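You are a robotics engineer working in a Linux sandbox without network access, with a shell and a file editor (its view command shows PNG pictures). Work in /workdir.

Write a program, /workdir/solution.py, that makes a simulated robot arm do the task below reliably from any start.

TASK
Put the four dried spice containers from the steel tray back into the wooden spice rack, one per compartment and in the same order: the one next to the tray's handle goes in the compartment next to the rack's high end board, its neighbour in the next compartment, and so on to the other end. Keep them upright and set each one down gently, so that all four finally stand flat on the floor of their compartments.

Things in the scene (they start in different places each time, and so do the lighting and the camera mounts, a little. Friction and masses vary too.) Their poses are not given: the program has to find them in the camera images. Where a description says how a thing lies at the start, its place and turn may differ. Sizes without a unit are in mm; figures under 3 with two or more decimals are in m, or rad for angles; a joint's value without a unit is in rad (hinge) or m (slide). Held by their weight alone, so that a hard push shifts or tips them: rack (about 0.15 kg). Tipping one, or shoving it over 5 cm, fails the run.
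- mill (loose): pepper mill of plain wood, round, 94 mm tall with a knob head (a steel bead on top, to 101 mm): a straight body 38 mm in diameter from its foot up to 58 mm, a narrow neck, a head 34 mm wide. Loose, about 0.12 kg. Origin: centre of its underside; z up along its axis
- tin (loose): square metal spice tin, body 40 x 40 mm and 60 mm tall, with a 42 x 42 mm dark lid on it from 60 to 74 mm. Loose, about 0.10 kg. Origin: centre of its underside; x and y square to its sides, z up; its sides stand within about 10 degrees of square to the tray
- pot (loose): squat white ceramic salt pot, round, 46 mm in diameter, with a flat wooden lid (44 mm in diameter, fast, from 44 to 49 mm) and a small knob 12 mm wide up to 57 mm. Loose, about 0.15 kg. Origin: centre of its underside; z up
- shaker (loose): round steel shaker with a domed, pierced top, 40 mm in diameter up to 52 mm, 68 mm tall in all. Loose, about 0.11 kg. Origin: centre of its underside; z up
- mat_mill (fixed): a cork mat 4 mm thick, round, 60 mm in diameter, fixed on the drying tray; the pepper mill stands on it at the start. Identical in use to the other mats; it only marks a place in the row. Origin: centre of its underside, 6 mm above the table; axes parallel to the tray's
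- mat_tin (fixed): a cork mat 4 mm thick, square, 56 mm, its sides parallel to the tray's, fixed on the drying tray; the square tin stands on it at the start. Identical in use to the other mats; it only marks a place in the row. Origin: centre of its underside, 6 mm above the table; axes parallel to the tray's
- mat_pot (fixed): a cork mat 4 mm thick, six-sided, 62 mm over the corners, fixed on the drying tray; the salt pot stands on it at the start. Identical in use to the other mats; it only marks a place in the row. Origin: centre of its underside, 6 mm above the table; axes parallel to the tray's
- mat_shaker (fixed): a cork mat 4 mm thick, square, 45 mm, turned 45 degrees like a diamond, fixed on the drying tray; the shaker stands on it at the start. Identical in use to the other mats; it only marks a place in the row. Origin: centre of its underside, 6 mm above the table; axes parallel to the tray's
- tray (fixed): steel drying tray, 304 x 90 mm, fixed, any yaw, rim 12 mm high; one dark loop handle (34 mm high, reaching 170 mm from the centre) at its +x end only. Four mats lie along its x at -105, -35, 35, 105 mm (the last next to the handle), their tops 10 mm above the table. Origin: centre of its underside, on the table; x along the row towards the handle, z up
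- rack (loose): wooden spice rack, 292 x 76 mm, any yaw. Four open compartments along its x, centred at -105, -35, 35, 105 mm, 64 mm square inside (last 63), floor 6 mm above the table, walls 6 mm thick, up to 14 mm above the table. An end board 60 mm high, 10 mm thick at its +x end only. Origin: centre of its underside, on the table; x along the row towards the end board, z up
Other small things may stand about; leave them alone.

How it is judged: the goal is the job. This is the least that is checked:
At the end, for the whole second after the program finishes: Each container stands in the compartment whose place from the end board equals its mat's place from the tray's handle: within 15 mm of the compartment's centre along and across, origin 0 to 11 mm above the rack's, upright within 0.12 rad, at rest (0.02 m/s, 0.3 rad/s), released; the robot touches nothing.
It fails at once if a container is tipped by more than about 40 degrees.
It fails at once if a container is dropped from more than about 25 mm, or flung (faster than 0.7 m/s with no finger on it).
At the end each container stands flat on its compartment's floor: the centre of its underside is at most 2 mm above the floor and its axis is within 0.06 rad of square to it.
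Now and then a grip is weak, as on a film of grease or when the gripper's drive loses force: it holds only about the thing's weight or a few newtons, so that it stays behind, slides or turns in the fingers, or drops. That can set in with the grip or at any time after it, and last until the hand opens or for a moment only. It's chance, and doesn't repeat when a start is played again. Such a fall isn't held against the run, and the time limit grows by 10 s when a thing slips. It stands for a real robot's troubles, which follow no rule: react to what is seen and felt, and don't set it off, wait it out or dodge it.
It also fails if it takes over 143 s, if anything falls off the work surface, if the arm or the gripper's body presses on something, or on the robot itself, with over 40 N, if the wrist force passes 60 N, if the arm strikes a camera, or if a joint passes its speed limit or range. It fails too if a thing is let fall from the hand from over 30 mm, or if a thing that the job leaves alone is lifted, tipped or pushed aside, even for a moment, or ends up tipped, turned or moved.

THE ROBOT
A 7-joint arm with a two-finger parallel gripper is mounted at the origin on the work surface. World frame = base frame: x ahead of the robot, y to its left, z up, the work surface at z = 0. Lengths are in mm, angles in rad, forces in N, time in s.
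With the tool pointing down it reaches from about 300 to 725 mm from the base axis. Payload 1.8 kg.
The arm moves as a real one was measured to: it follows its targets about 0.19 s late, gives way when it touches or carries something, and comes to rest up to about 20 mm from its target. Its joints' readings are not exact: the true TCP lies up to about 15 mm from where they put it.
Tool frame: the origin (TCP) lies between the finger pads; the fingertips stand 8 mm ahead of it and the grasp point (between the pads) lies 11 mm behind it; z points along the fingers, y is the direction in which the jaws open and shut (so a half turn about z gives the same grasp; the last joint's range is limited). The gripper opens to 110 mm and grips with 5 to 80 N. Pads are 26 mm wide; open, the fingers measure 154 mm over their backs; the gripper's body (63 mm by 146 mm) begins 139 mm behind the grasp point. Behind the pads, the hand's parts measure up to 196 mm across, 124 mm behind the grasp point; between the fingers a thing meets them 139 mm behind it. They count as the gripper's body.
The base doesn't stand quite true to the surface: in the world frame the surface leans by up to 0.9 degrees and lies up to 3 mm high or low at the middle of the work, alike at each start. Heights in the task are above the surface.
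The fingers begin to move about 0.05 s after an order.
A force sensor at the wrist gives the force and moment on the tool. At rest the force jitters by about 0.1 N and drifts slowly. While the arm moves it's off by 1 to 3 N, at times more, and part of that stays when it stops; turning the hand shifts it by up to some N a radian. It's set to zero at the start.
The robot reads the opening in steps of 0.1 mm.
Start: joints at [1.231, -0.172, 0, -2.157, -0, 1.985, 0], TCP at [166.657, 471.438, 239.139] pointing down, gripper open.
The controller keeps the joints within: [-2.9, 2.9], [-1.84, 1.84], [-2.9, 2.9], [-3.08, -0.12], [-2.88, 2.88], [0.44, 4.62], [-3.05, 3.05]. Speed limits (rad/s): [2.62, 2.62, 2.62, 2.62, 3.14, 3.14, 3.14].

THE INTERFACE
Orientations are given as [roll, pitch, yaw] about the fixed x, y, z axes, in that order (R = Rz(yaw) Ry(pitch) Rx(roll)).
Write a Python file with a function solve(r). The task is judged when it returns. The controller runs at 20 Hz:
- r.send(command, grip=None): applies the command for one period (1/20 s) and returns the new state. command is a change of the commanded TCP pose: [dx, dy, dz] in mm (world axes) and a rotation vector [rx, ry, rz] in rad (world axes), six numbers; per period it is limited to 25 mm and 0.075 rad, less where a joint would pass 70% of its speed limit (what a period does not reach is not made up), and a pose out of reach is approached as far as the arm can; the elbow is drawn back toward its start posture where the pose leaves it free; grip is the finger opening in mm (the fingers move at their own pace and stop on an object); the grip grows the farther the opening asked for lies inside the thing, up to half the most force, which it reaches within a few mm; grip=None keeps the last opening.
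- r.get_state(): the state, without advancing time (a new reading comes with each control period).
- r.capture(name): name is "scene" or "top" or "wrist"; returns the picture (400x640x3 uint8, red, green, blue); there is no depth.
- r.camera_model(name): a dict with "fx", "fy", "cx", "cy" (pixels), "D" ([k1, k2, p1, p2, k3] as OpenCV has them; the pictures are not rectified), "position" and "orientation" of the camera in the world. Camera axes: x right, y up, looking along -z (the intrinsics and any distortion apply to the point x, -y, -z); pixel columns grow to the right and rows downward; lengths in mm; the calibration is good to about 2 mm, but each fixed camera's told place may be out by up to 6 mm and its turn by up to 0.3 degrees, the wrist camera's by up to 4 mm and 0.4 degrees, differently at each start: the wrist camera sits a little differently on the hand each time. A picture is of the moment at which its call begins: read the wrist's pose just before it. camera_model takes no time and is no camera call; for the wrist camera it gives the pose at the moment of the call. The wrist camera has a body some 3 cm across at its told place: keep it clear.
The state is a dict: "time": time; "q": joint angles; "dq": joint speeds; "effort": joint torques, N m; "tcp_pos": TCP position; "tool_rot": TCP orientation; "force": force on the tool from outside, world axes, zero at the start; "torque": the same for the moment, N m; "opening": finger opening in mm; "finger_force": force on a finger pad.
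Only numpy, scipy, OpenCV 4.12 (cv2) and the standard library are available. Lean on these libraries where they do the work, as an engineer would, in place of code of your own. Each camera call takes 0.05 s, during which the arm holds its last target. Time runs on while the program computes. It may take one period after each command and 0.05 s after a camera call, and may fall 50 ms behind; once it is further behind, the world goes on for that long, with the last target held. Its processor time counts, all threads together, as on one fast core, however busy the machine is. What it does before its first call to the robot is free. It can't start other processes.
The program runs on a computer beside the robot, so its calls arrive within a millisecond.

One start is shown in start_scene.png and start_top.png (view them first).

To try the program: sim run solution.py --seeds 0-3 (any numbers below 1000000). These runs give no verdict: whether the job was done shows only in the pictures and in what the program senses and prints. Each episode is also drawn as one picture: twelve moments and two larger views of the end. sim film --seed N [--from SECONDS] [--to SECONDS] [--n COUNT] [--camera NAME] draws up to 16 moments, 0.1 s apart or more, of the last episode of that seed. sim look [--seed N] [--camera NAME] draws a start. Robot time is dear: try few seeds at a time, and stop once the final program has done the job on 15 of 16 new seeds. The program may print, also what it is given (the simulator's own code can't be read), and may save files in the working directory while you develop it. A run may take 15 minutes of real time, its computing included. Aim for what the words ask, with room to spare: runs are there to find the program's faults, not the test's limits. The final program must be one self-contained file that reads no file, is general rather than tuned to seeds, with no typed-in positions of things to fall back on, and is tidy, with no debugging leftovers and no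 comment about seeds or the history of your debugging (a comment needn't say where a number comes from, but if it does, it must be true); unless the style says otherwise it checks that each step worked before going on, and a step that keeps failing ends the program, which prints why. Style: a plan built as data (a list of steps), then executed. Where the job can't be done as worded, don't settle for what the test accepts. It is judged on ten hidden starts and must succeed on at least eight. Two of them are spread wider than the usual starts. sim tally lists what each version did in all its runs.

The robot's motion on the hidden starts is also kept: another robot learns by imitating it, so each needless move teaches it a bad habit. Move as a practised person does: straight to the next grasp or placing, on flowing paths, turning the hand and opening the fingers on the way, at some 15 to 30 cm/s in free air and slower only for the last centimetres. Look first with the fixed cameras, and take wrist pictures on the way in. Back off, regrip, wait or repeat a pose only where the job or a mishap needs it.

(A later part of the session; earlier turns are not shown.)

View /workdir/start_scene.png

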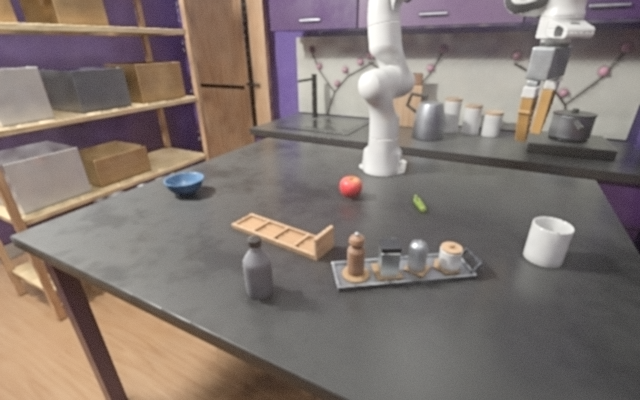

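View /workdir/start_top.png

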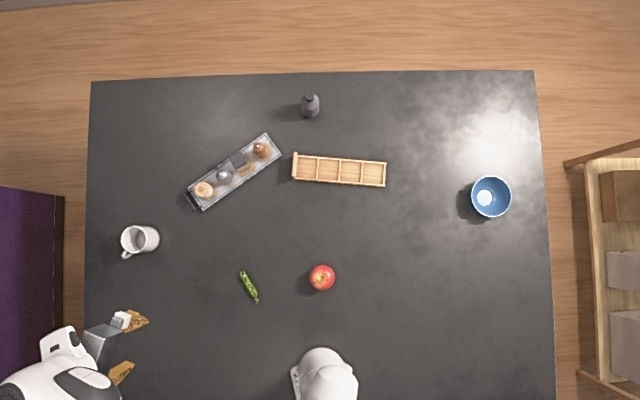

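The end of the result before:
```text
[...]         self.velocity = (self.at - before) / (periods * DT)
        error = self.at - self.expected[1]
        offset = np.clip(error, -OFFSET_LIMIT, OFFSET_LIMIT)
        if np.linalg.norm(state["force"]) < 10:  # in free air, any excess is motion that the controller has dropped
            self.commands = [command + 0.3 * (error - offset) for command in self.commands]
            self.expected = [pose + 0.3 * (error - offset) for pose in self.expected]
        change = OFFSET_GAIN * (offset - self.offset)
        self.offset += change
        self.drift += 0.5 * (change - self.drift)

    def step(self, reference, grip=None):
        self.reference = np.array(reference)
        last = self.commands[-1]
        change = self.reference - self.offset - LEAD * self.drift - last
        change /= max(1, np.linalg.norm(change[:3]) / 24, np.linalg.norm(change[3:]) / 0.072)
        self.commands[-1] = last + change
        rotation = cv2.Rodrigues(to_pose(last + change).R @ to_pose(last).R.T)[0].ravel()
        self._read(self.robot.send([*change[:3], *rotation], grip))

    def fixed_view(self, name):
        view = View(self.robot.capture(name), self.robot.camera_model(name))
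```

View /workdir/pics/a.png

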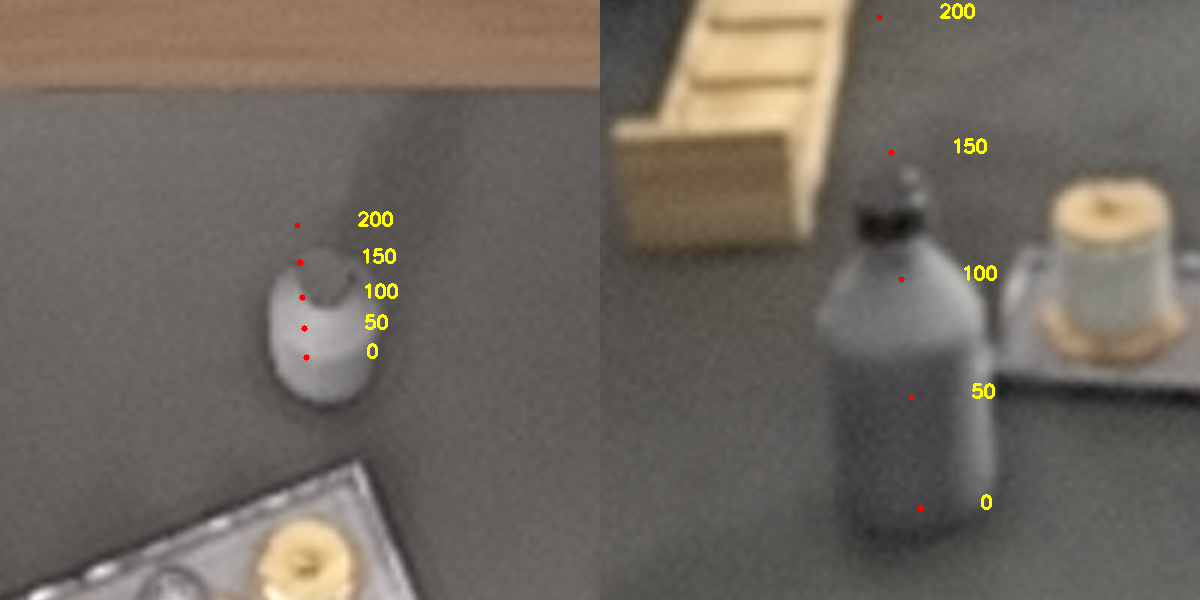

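```bash
cd /workdir; md5sum solution.py; sim run solution.py --seeds 200-207 | grep -v -E "drawn|printed" | sed 's/peaks.*limit): //'; python3 dev/ends.py 200 201 202 203; cp pics/a.png pics/b.png; python3 dev/ends.py 204 205 206 207
```

View /workdir/pics/b.png

View /workdir/pics/a.png

```text
f88766cf445eae48f58e880f371510ef  solution.py
seed 200: ran (37.53 s, 0.57 s of it while the program computed)
  {'wrist_N': 9.5, 'joint_speed': 0.28}
    all four containers stand in the rack
seed 201: ran (31.68 s, 0.63 s of it while the program computed)
  {'wrist_N': 7.85, 'joint_speed': 0.19}
    all four containers stand in the rack
seed 202: ran (35.61 s, 0.51 s of it while the program computed)
  {'wrist_N': 9.83, 'joint_speed': 0.35}
    all four containers stand in the rack
seed 203: ran (35.96 s, 0.51 s of it while the program computed)
  {'wrist_N': 6.44, 'joint_speed': 0.55}
    all four containers stand in the rack
seed 204: ran (34.74 s, 0.64 s of it while the program computed)
  {'wrist_N': 6.93, 'joint_speed': 0.24}
    all four containers stand in the rack
seed 205: ran (34.53 s, 0.48 s of it while the program computed)
  {'wrist_N': 7.18, 'joint_speed': 0.21}
    all four containers stand in the rack
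seed 206: ran (40.98 s, 0.57 s of it while the program computed)
  {'wrist_N': 6.37, 'joint_speed': 0.24}
    the mill slips in the fingers
    the mill slips in the fingers
    all four containers stand in the rack
seed 207: ran (31.0 s, 0.6 s of it while the program computed)
  {'wrist_N': 6.78, 'joint_speed': 0.53}
    all four containers stand in the rack
8 run
```

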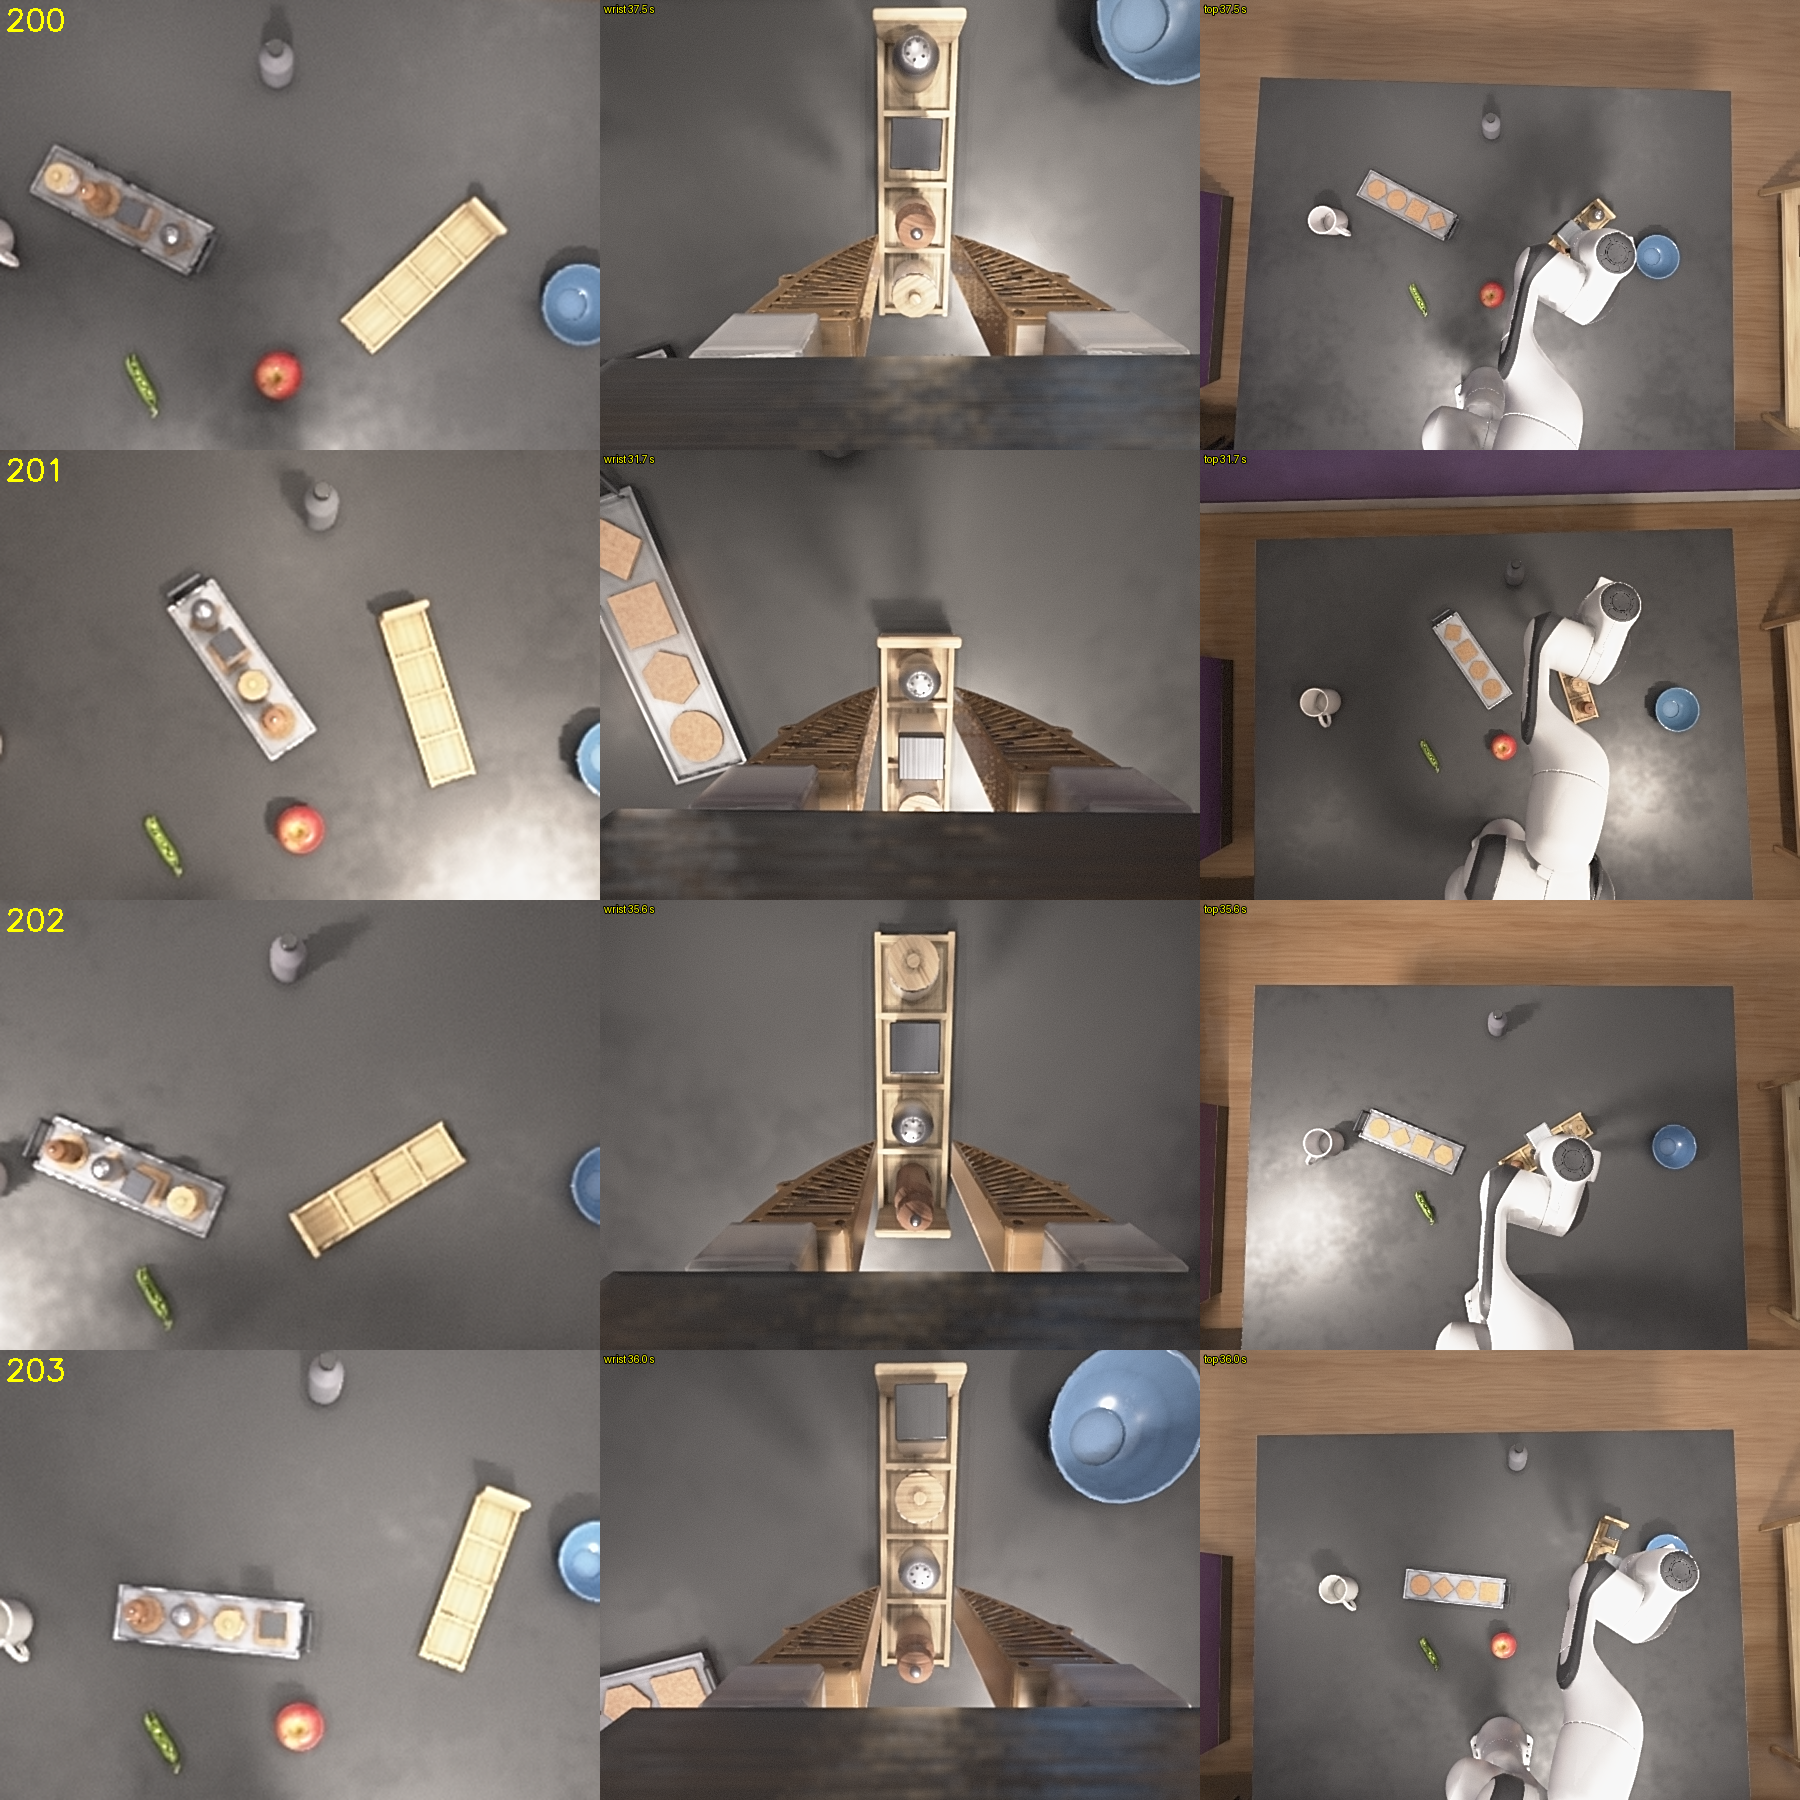

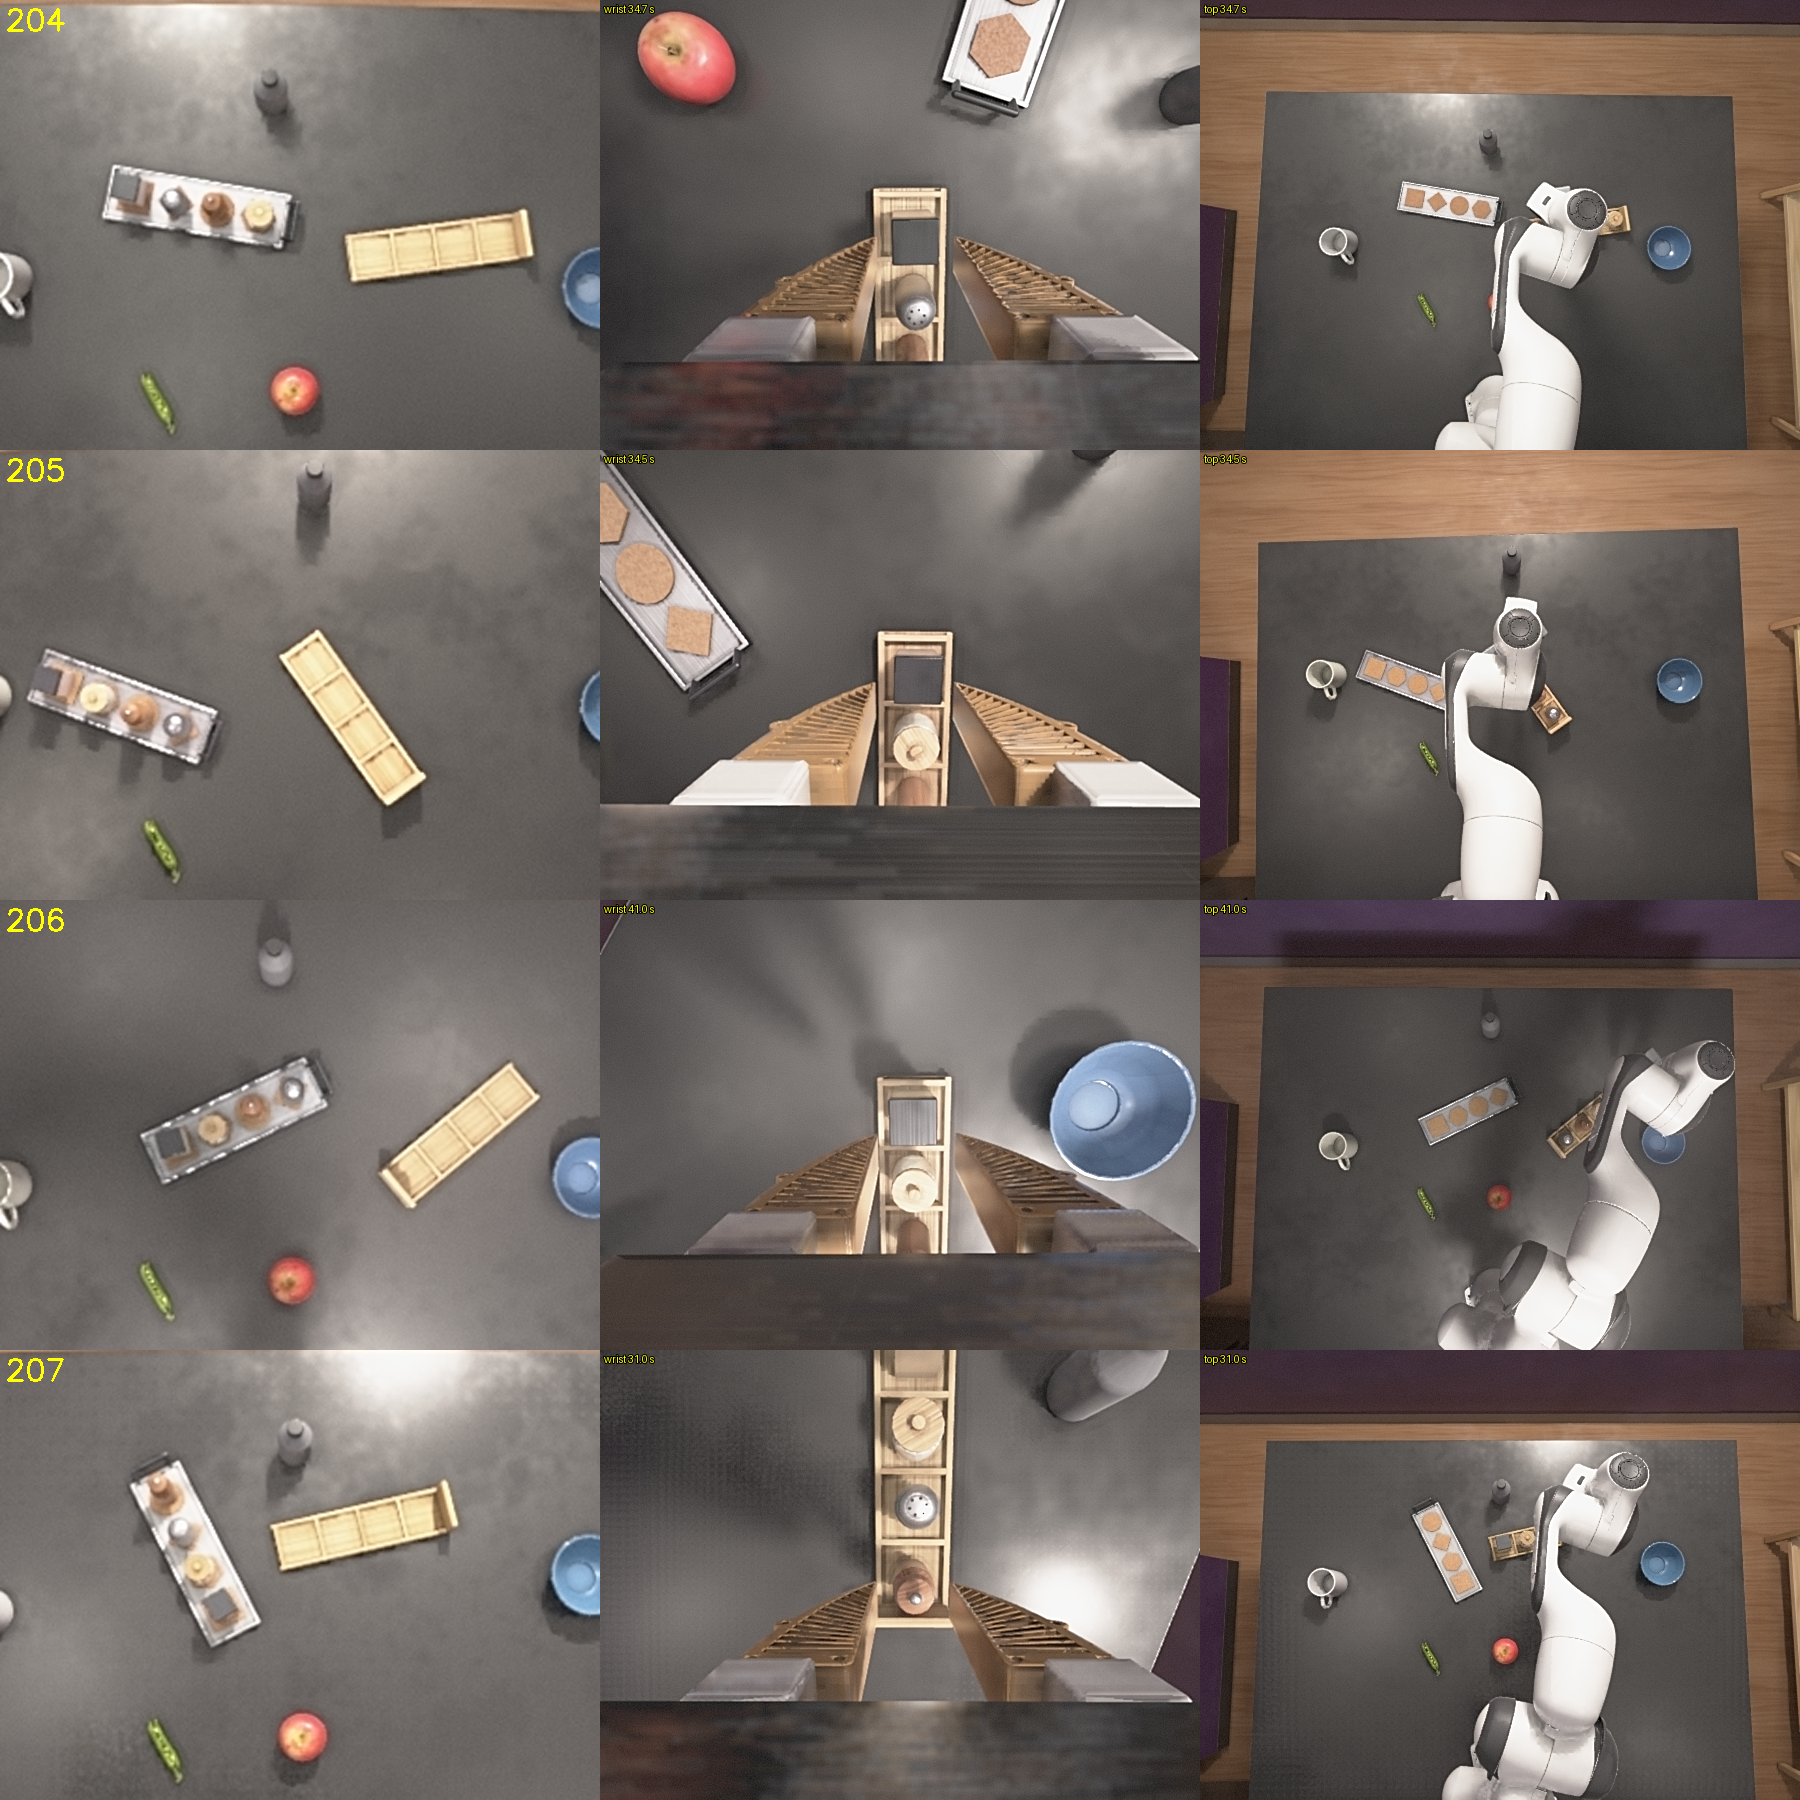

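```bash
cd /workdir; sim run solution.py --seeds 208-215 | grep -v -E "drawn|printed" | sed 's/peaks.*limit): //'; python3 dev/ends.py 208 209 210 211; cp pics/a.png pics/b.png; python3 dev/ends.py 212 213 214 215; md5sum solution.py; sim tally | tail -14
```

View /workdir/pics/b.png

View /workdir/pics/a.png

```text
seed 208: ran (34.83 s, 0.48 s of it while the program computed)
  {'wrist_N': 7.55, 'joint_speed': 0.28}
    the mill slips in the fingers
    the mill slips in the fingers
    all four containers stand in the rack
seed 209: ran (34.39 s, 0.59 s of it while the program computed)
  {'wrist_N': 5.14, 'joint_speed': 0.27}
    all four containers stand in the rack
seed 210: ran (35.73 s, 0.57 s of it while the program computed)
  {'wrist_N': 5.76, 'joint_speed': 0.42}
    the mill slips in the fingers
    all four containers stand in the rack
seed 211: ran (35.53 s, 0.47 s of it while the program computed)
  {'wrist_N': 8.3, 'joint_speed': 0.28}
    all four containers stand in the rack
seed 212: ran (33.8 s, 0.55 s of it while the program computed)
  {'wrist_N': 8.1, 'joint_speed': 0.4}
    all four containers stand in the rack
seed 213: ran (32.32 s, 0.57 s of it while the program computed)
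  {'wrist_N': 4.76, 'joint_speed': 0.26}
    all four containers stand in the rack
seed 214: ran (36.75 s, 0.5 s of it while the program computed)
  {'wrist_N': 6.49, 'joint_speed': 0.38}
    the pot slips in the fingers
    all four containers stand in the rack
seed 215: ran (36.32 s, 0.62 s of it while the program computed)
  {'wrist_N': 5.07, 'joint_speed': 0.51}
    all four containers stand in the rack
8 run
f88766cf445eae48f58e880f371510ef  solution.py
versions 1-10: 98 runs
version 11, dev/cur.py: 4 runs, on seeds 4,6,11-12; peak wrist force 8 N, highest fall 71 mm, largest shift of a thing to be left alone 0 mm
version 12, dev/cur.py: 2 runs, on seeds 18,21; peak wrist force 6 N, highest fall 0 mm, largest shift of a thing to be left alone 0 mm
version 13, dev/cur.py: 3 runs, on seeds 12,18,21; peak wrist force 7 N, highest fall 0 mm, largest shift of a thing to be left alone 0 mm
version 14, dev/cur.py: 4 runs, on seeds 4,6,11-12; peak wrist force 10 N, highest fall 69 mm, largest shift of a thing to be left alone 0 mm
version 15, dev/cur.py: 6 runs, on seeds 0,4,11,16,18,21; peak wrist force 9 N, highest fall 86 mm, largest shift of a thing to be left alone 0 mm
version 16, dev/cur.py: 4 runs, on seeds 0,11,16,21; peak wrist force 38 N, highest fall 65 mm, largest shift of a thing to be left alone 0 mm
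version 17, dev/cur.py: 2 runs, on seeds 6,11; peak wrist force 8 N, highest fall 53 mm, largest shift of a thing to be left alone 0 mm
version 18, dev/cur.py: 5 runs, on seeds 30-33,111; peak wrist force 28 N, highest fall 1 mm, largest shift of a thing to be left alone 0 mm
version 19, solution.py: 16 runs, on seeds 100-115; peak wrist force 28 N, highest fall 1 mm, largest shift of a thing to be left alone 0 mm
version 20, dev/cur.py: 3 runs, on seeds 49,58,111; peak wrist force 9 N, highest fall 0 mm, largest shift of a thing to be left alone 0 mm
version 21, dev/cur.py: 2 runs, on seeds 5,48; peak wrist force 7 N, highest fall 0 mm, largest shift of a thing to be left alone 0 mm
version 22, solution.py as it stands: 16 runs, on seeds 200-215; peak wrist force 10 N, highest fall 0 mm, largest shift of a thing to be left alone 0 mm
```

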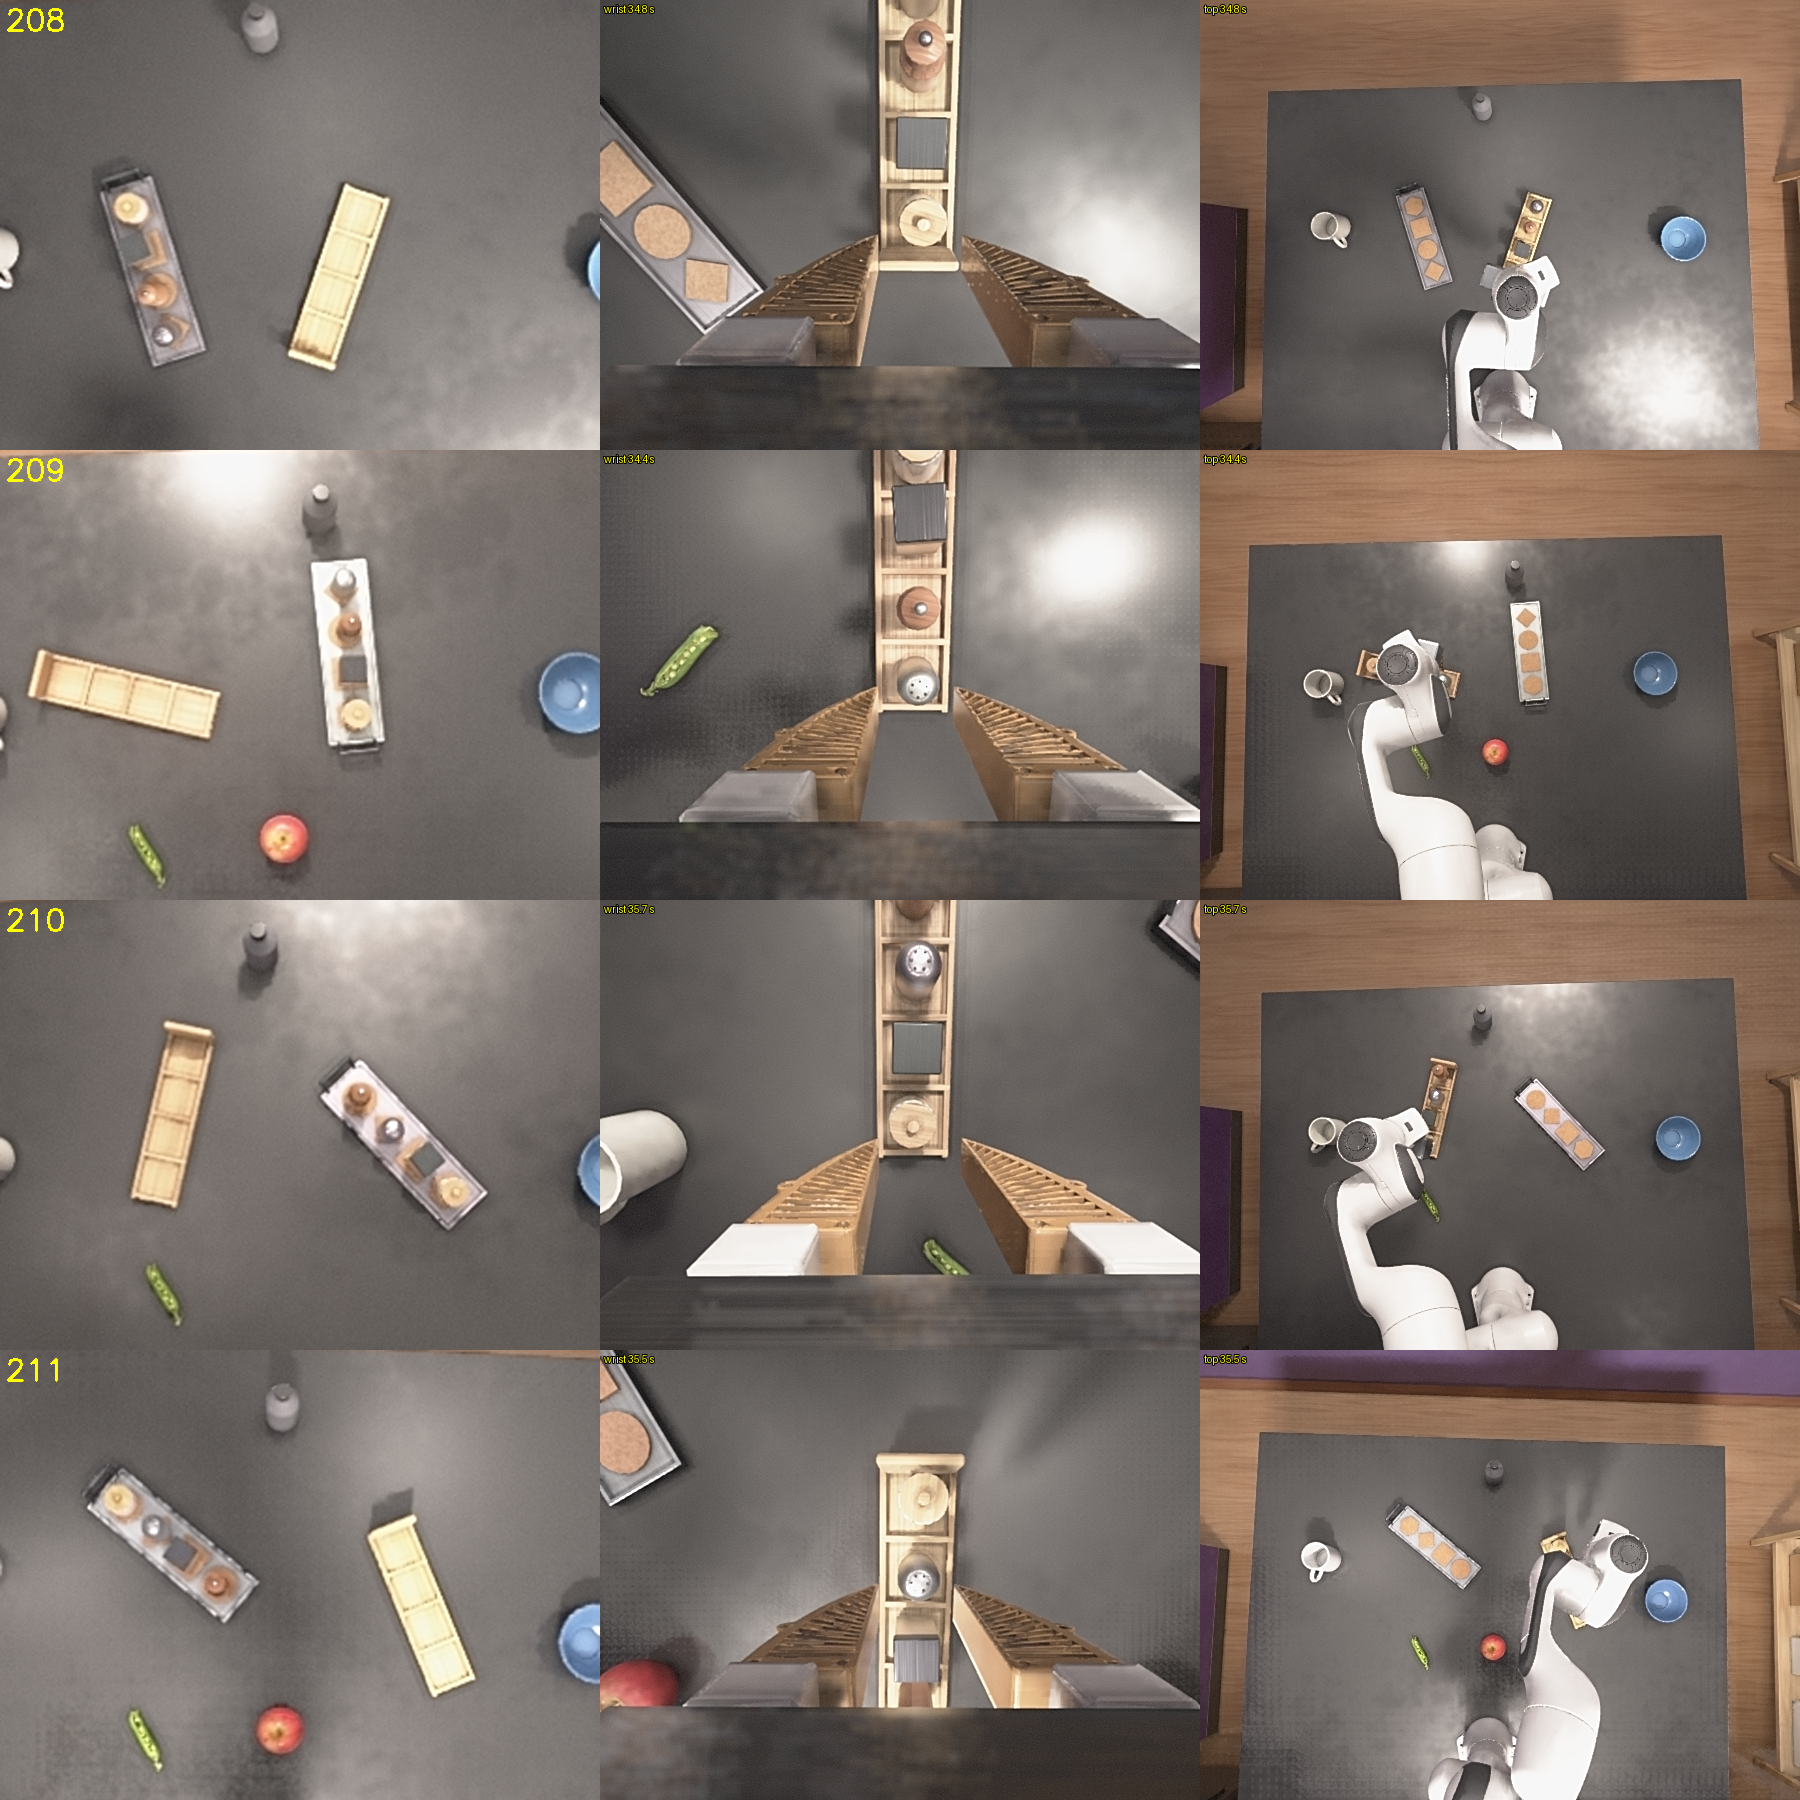

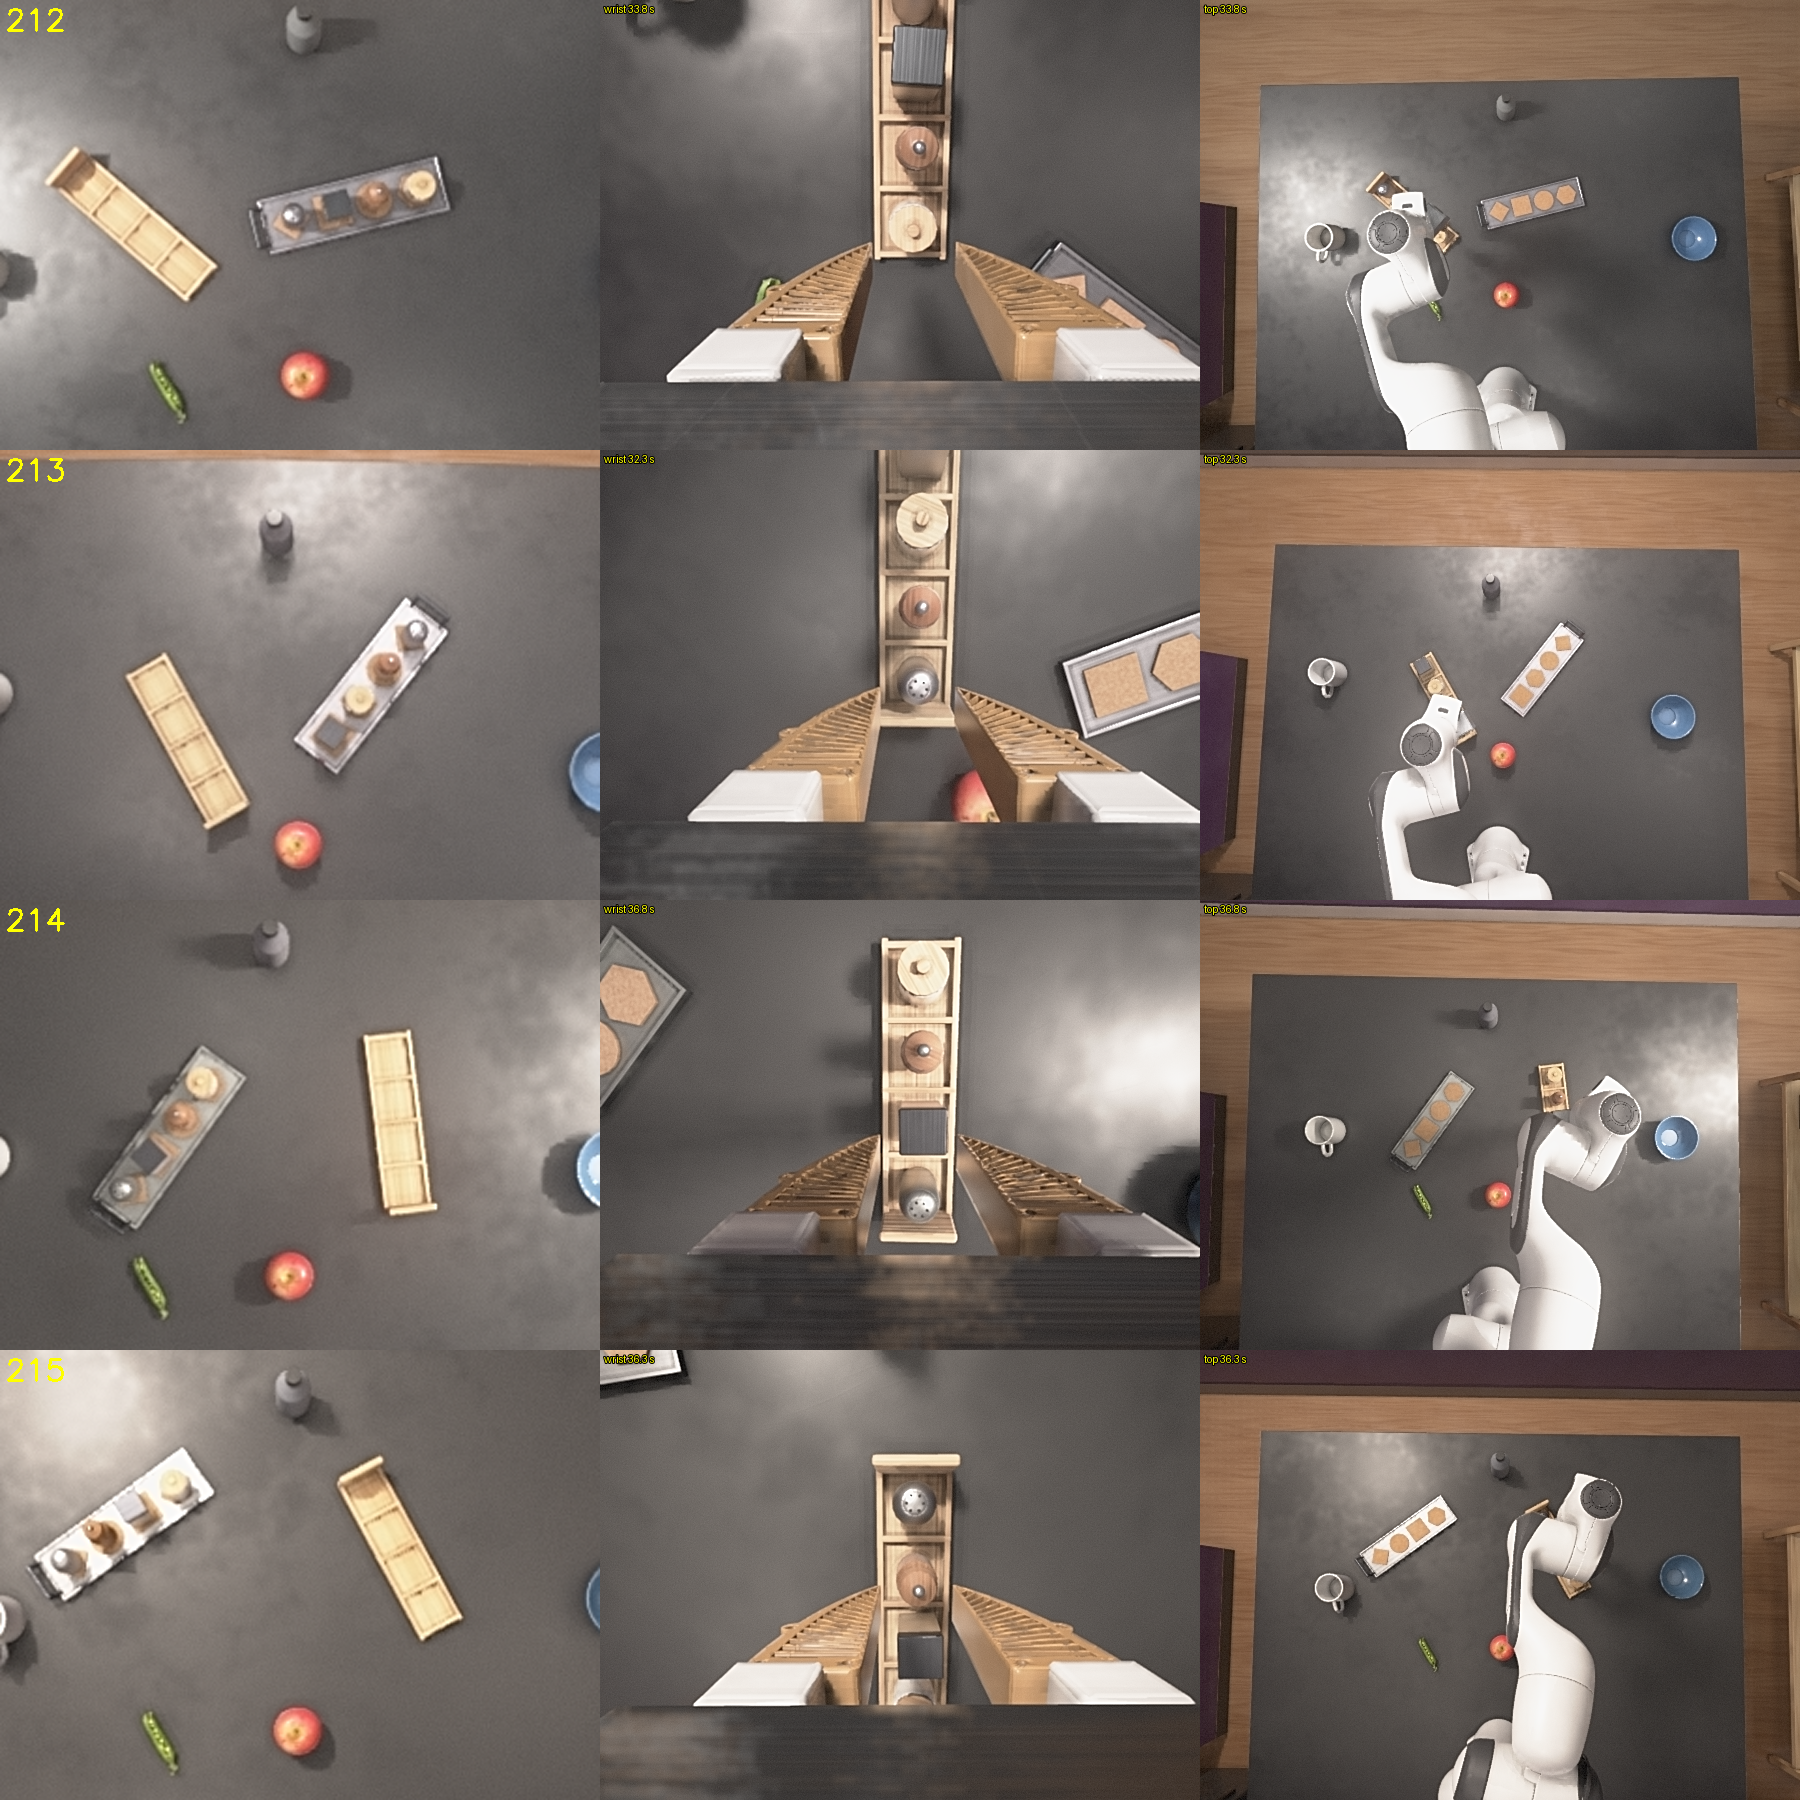

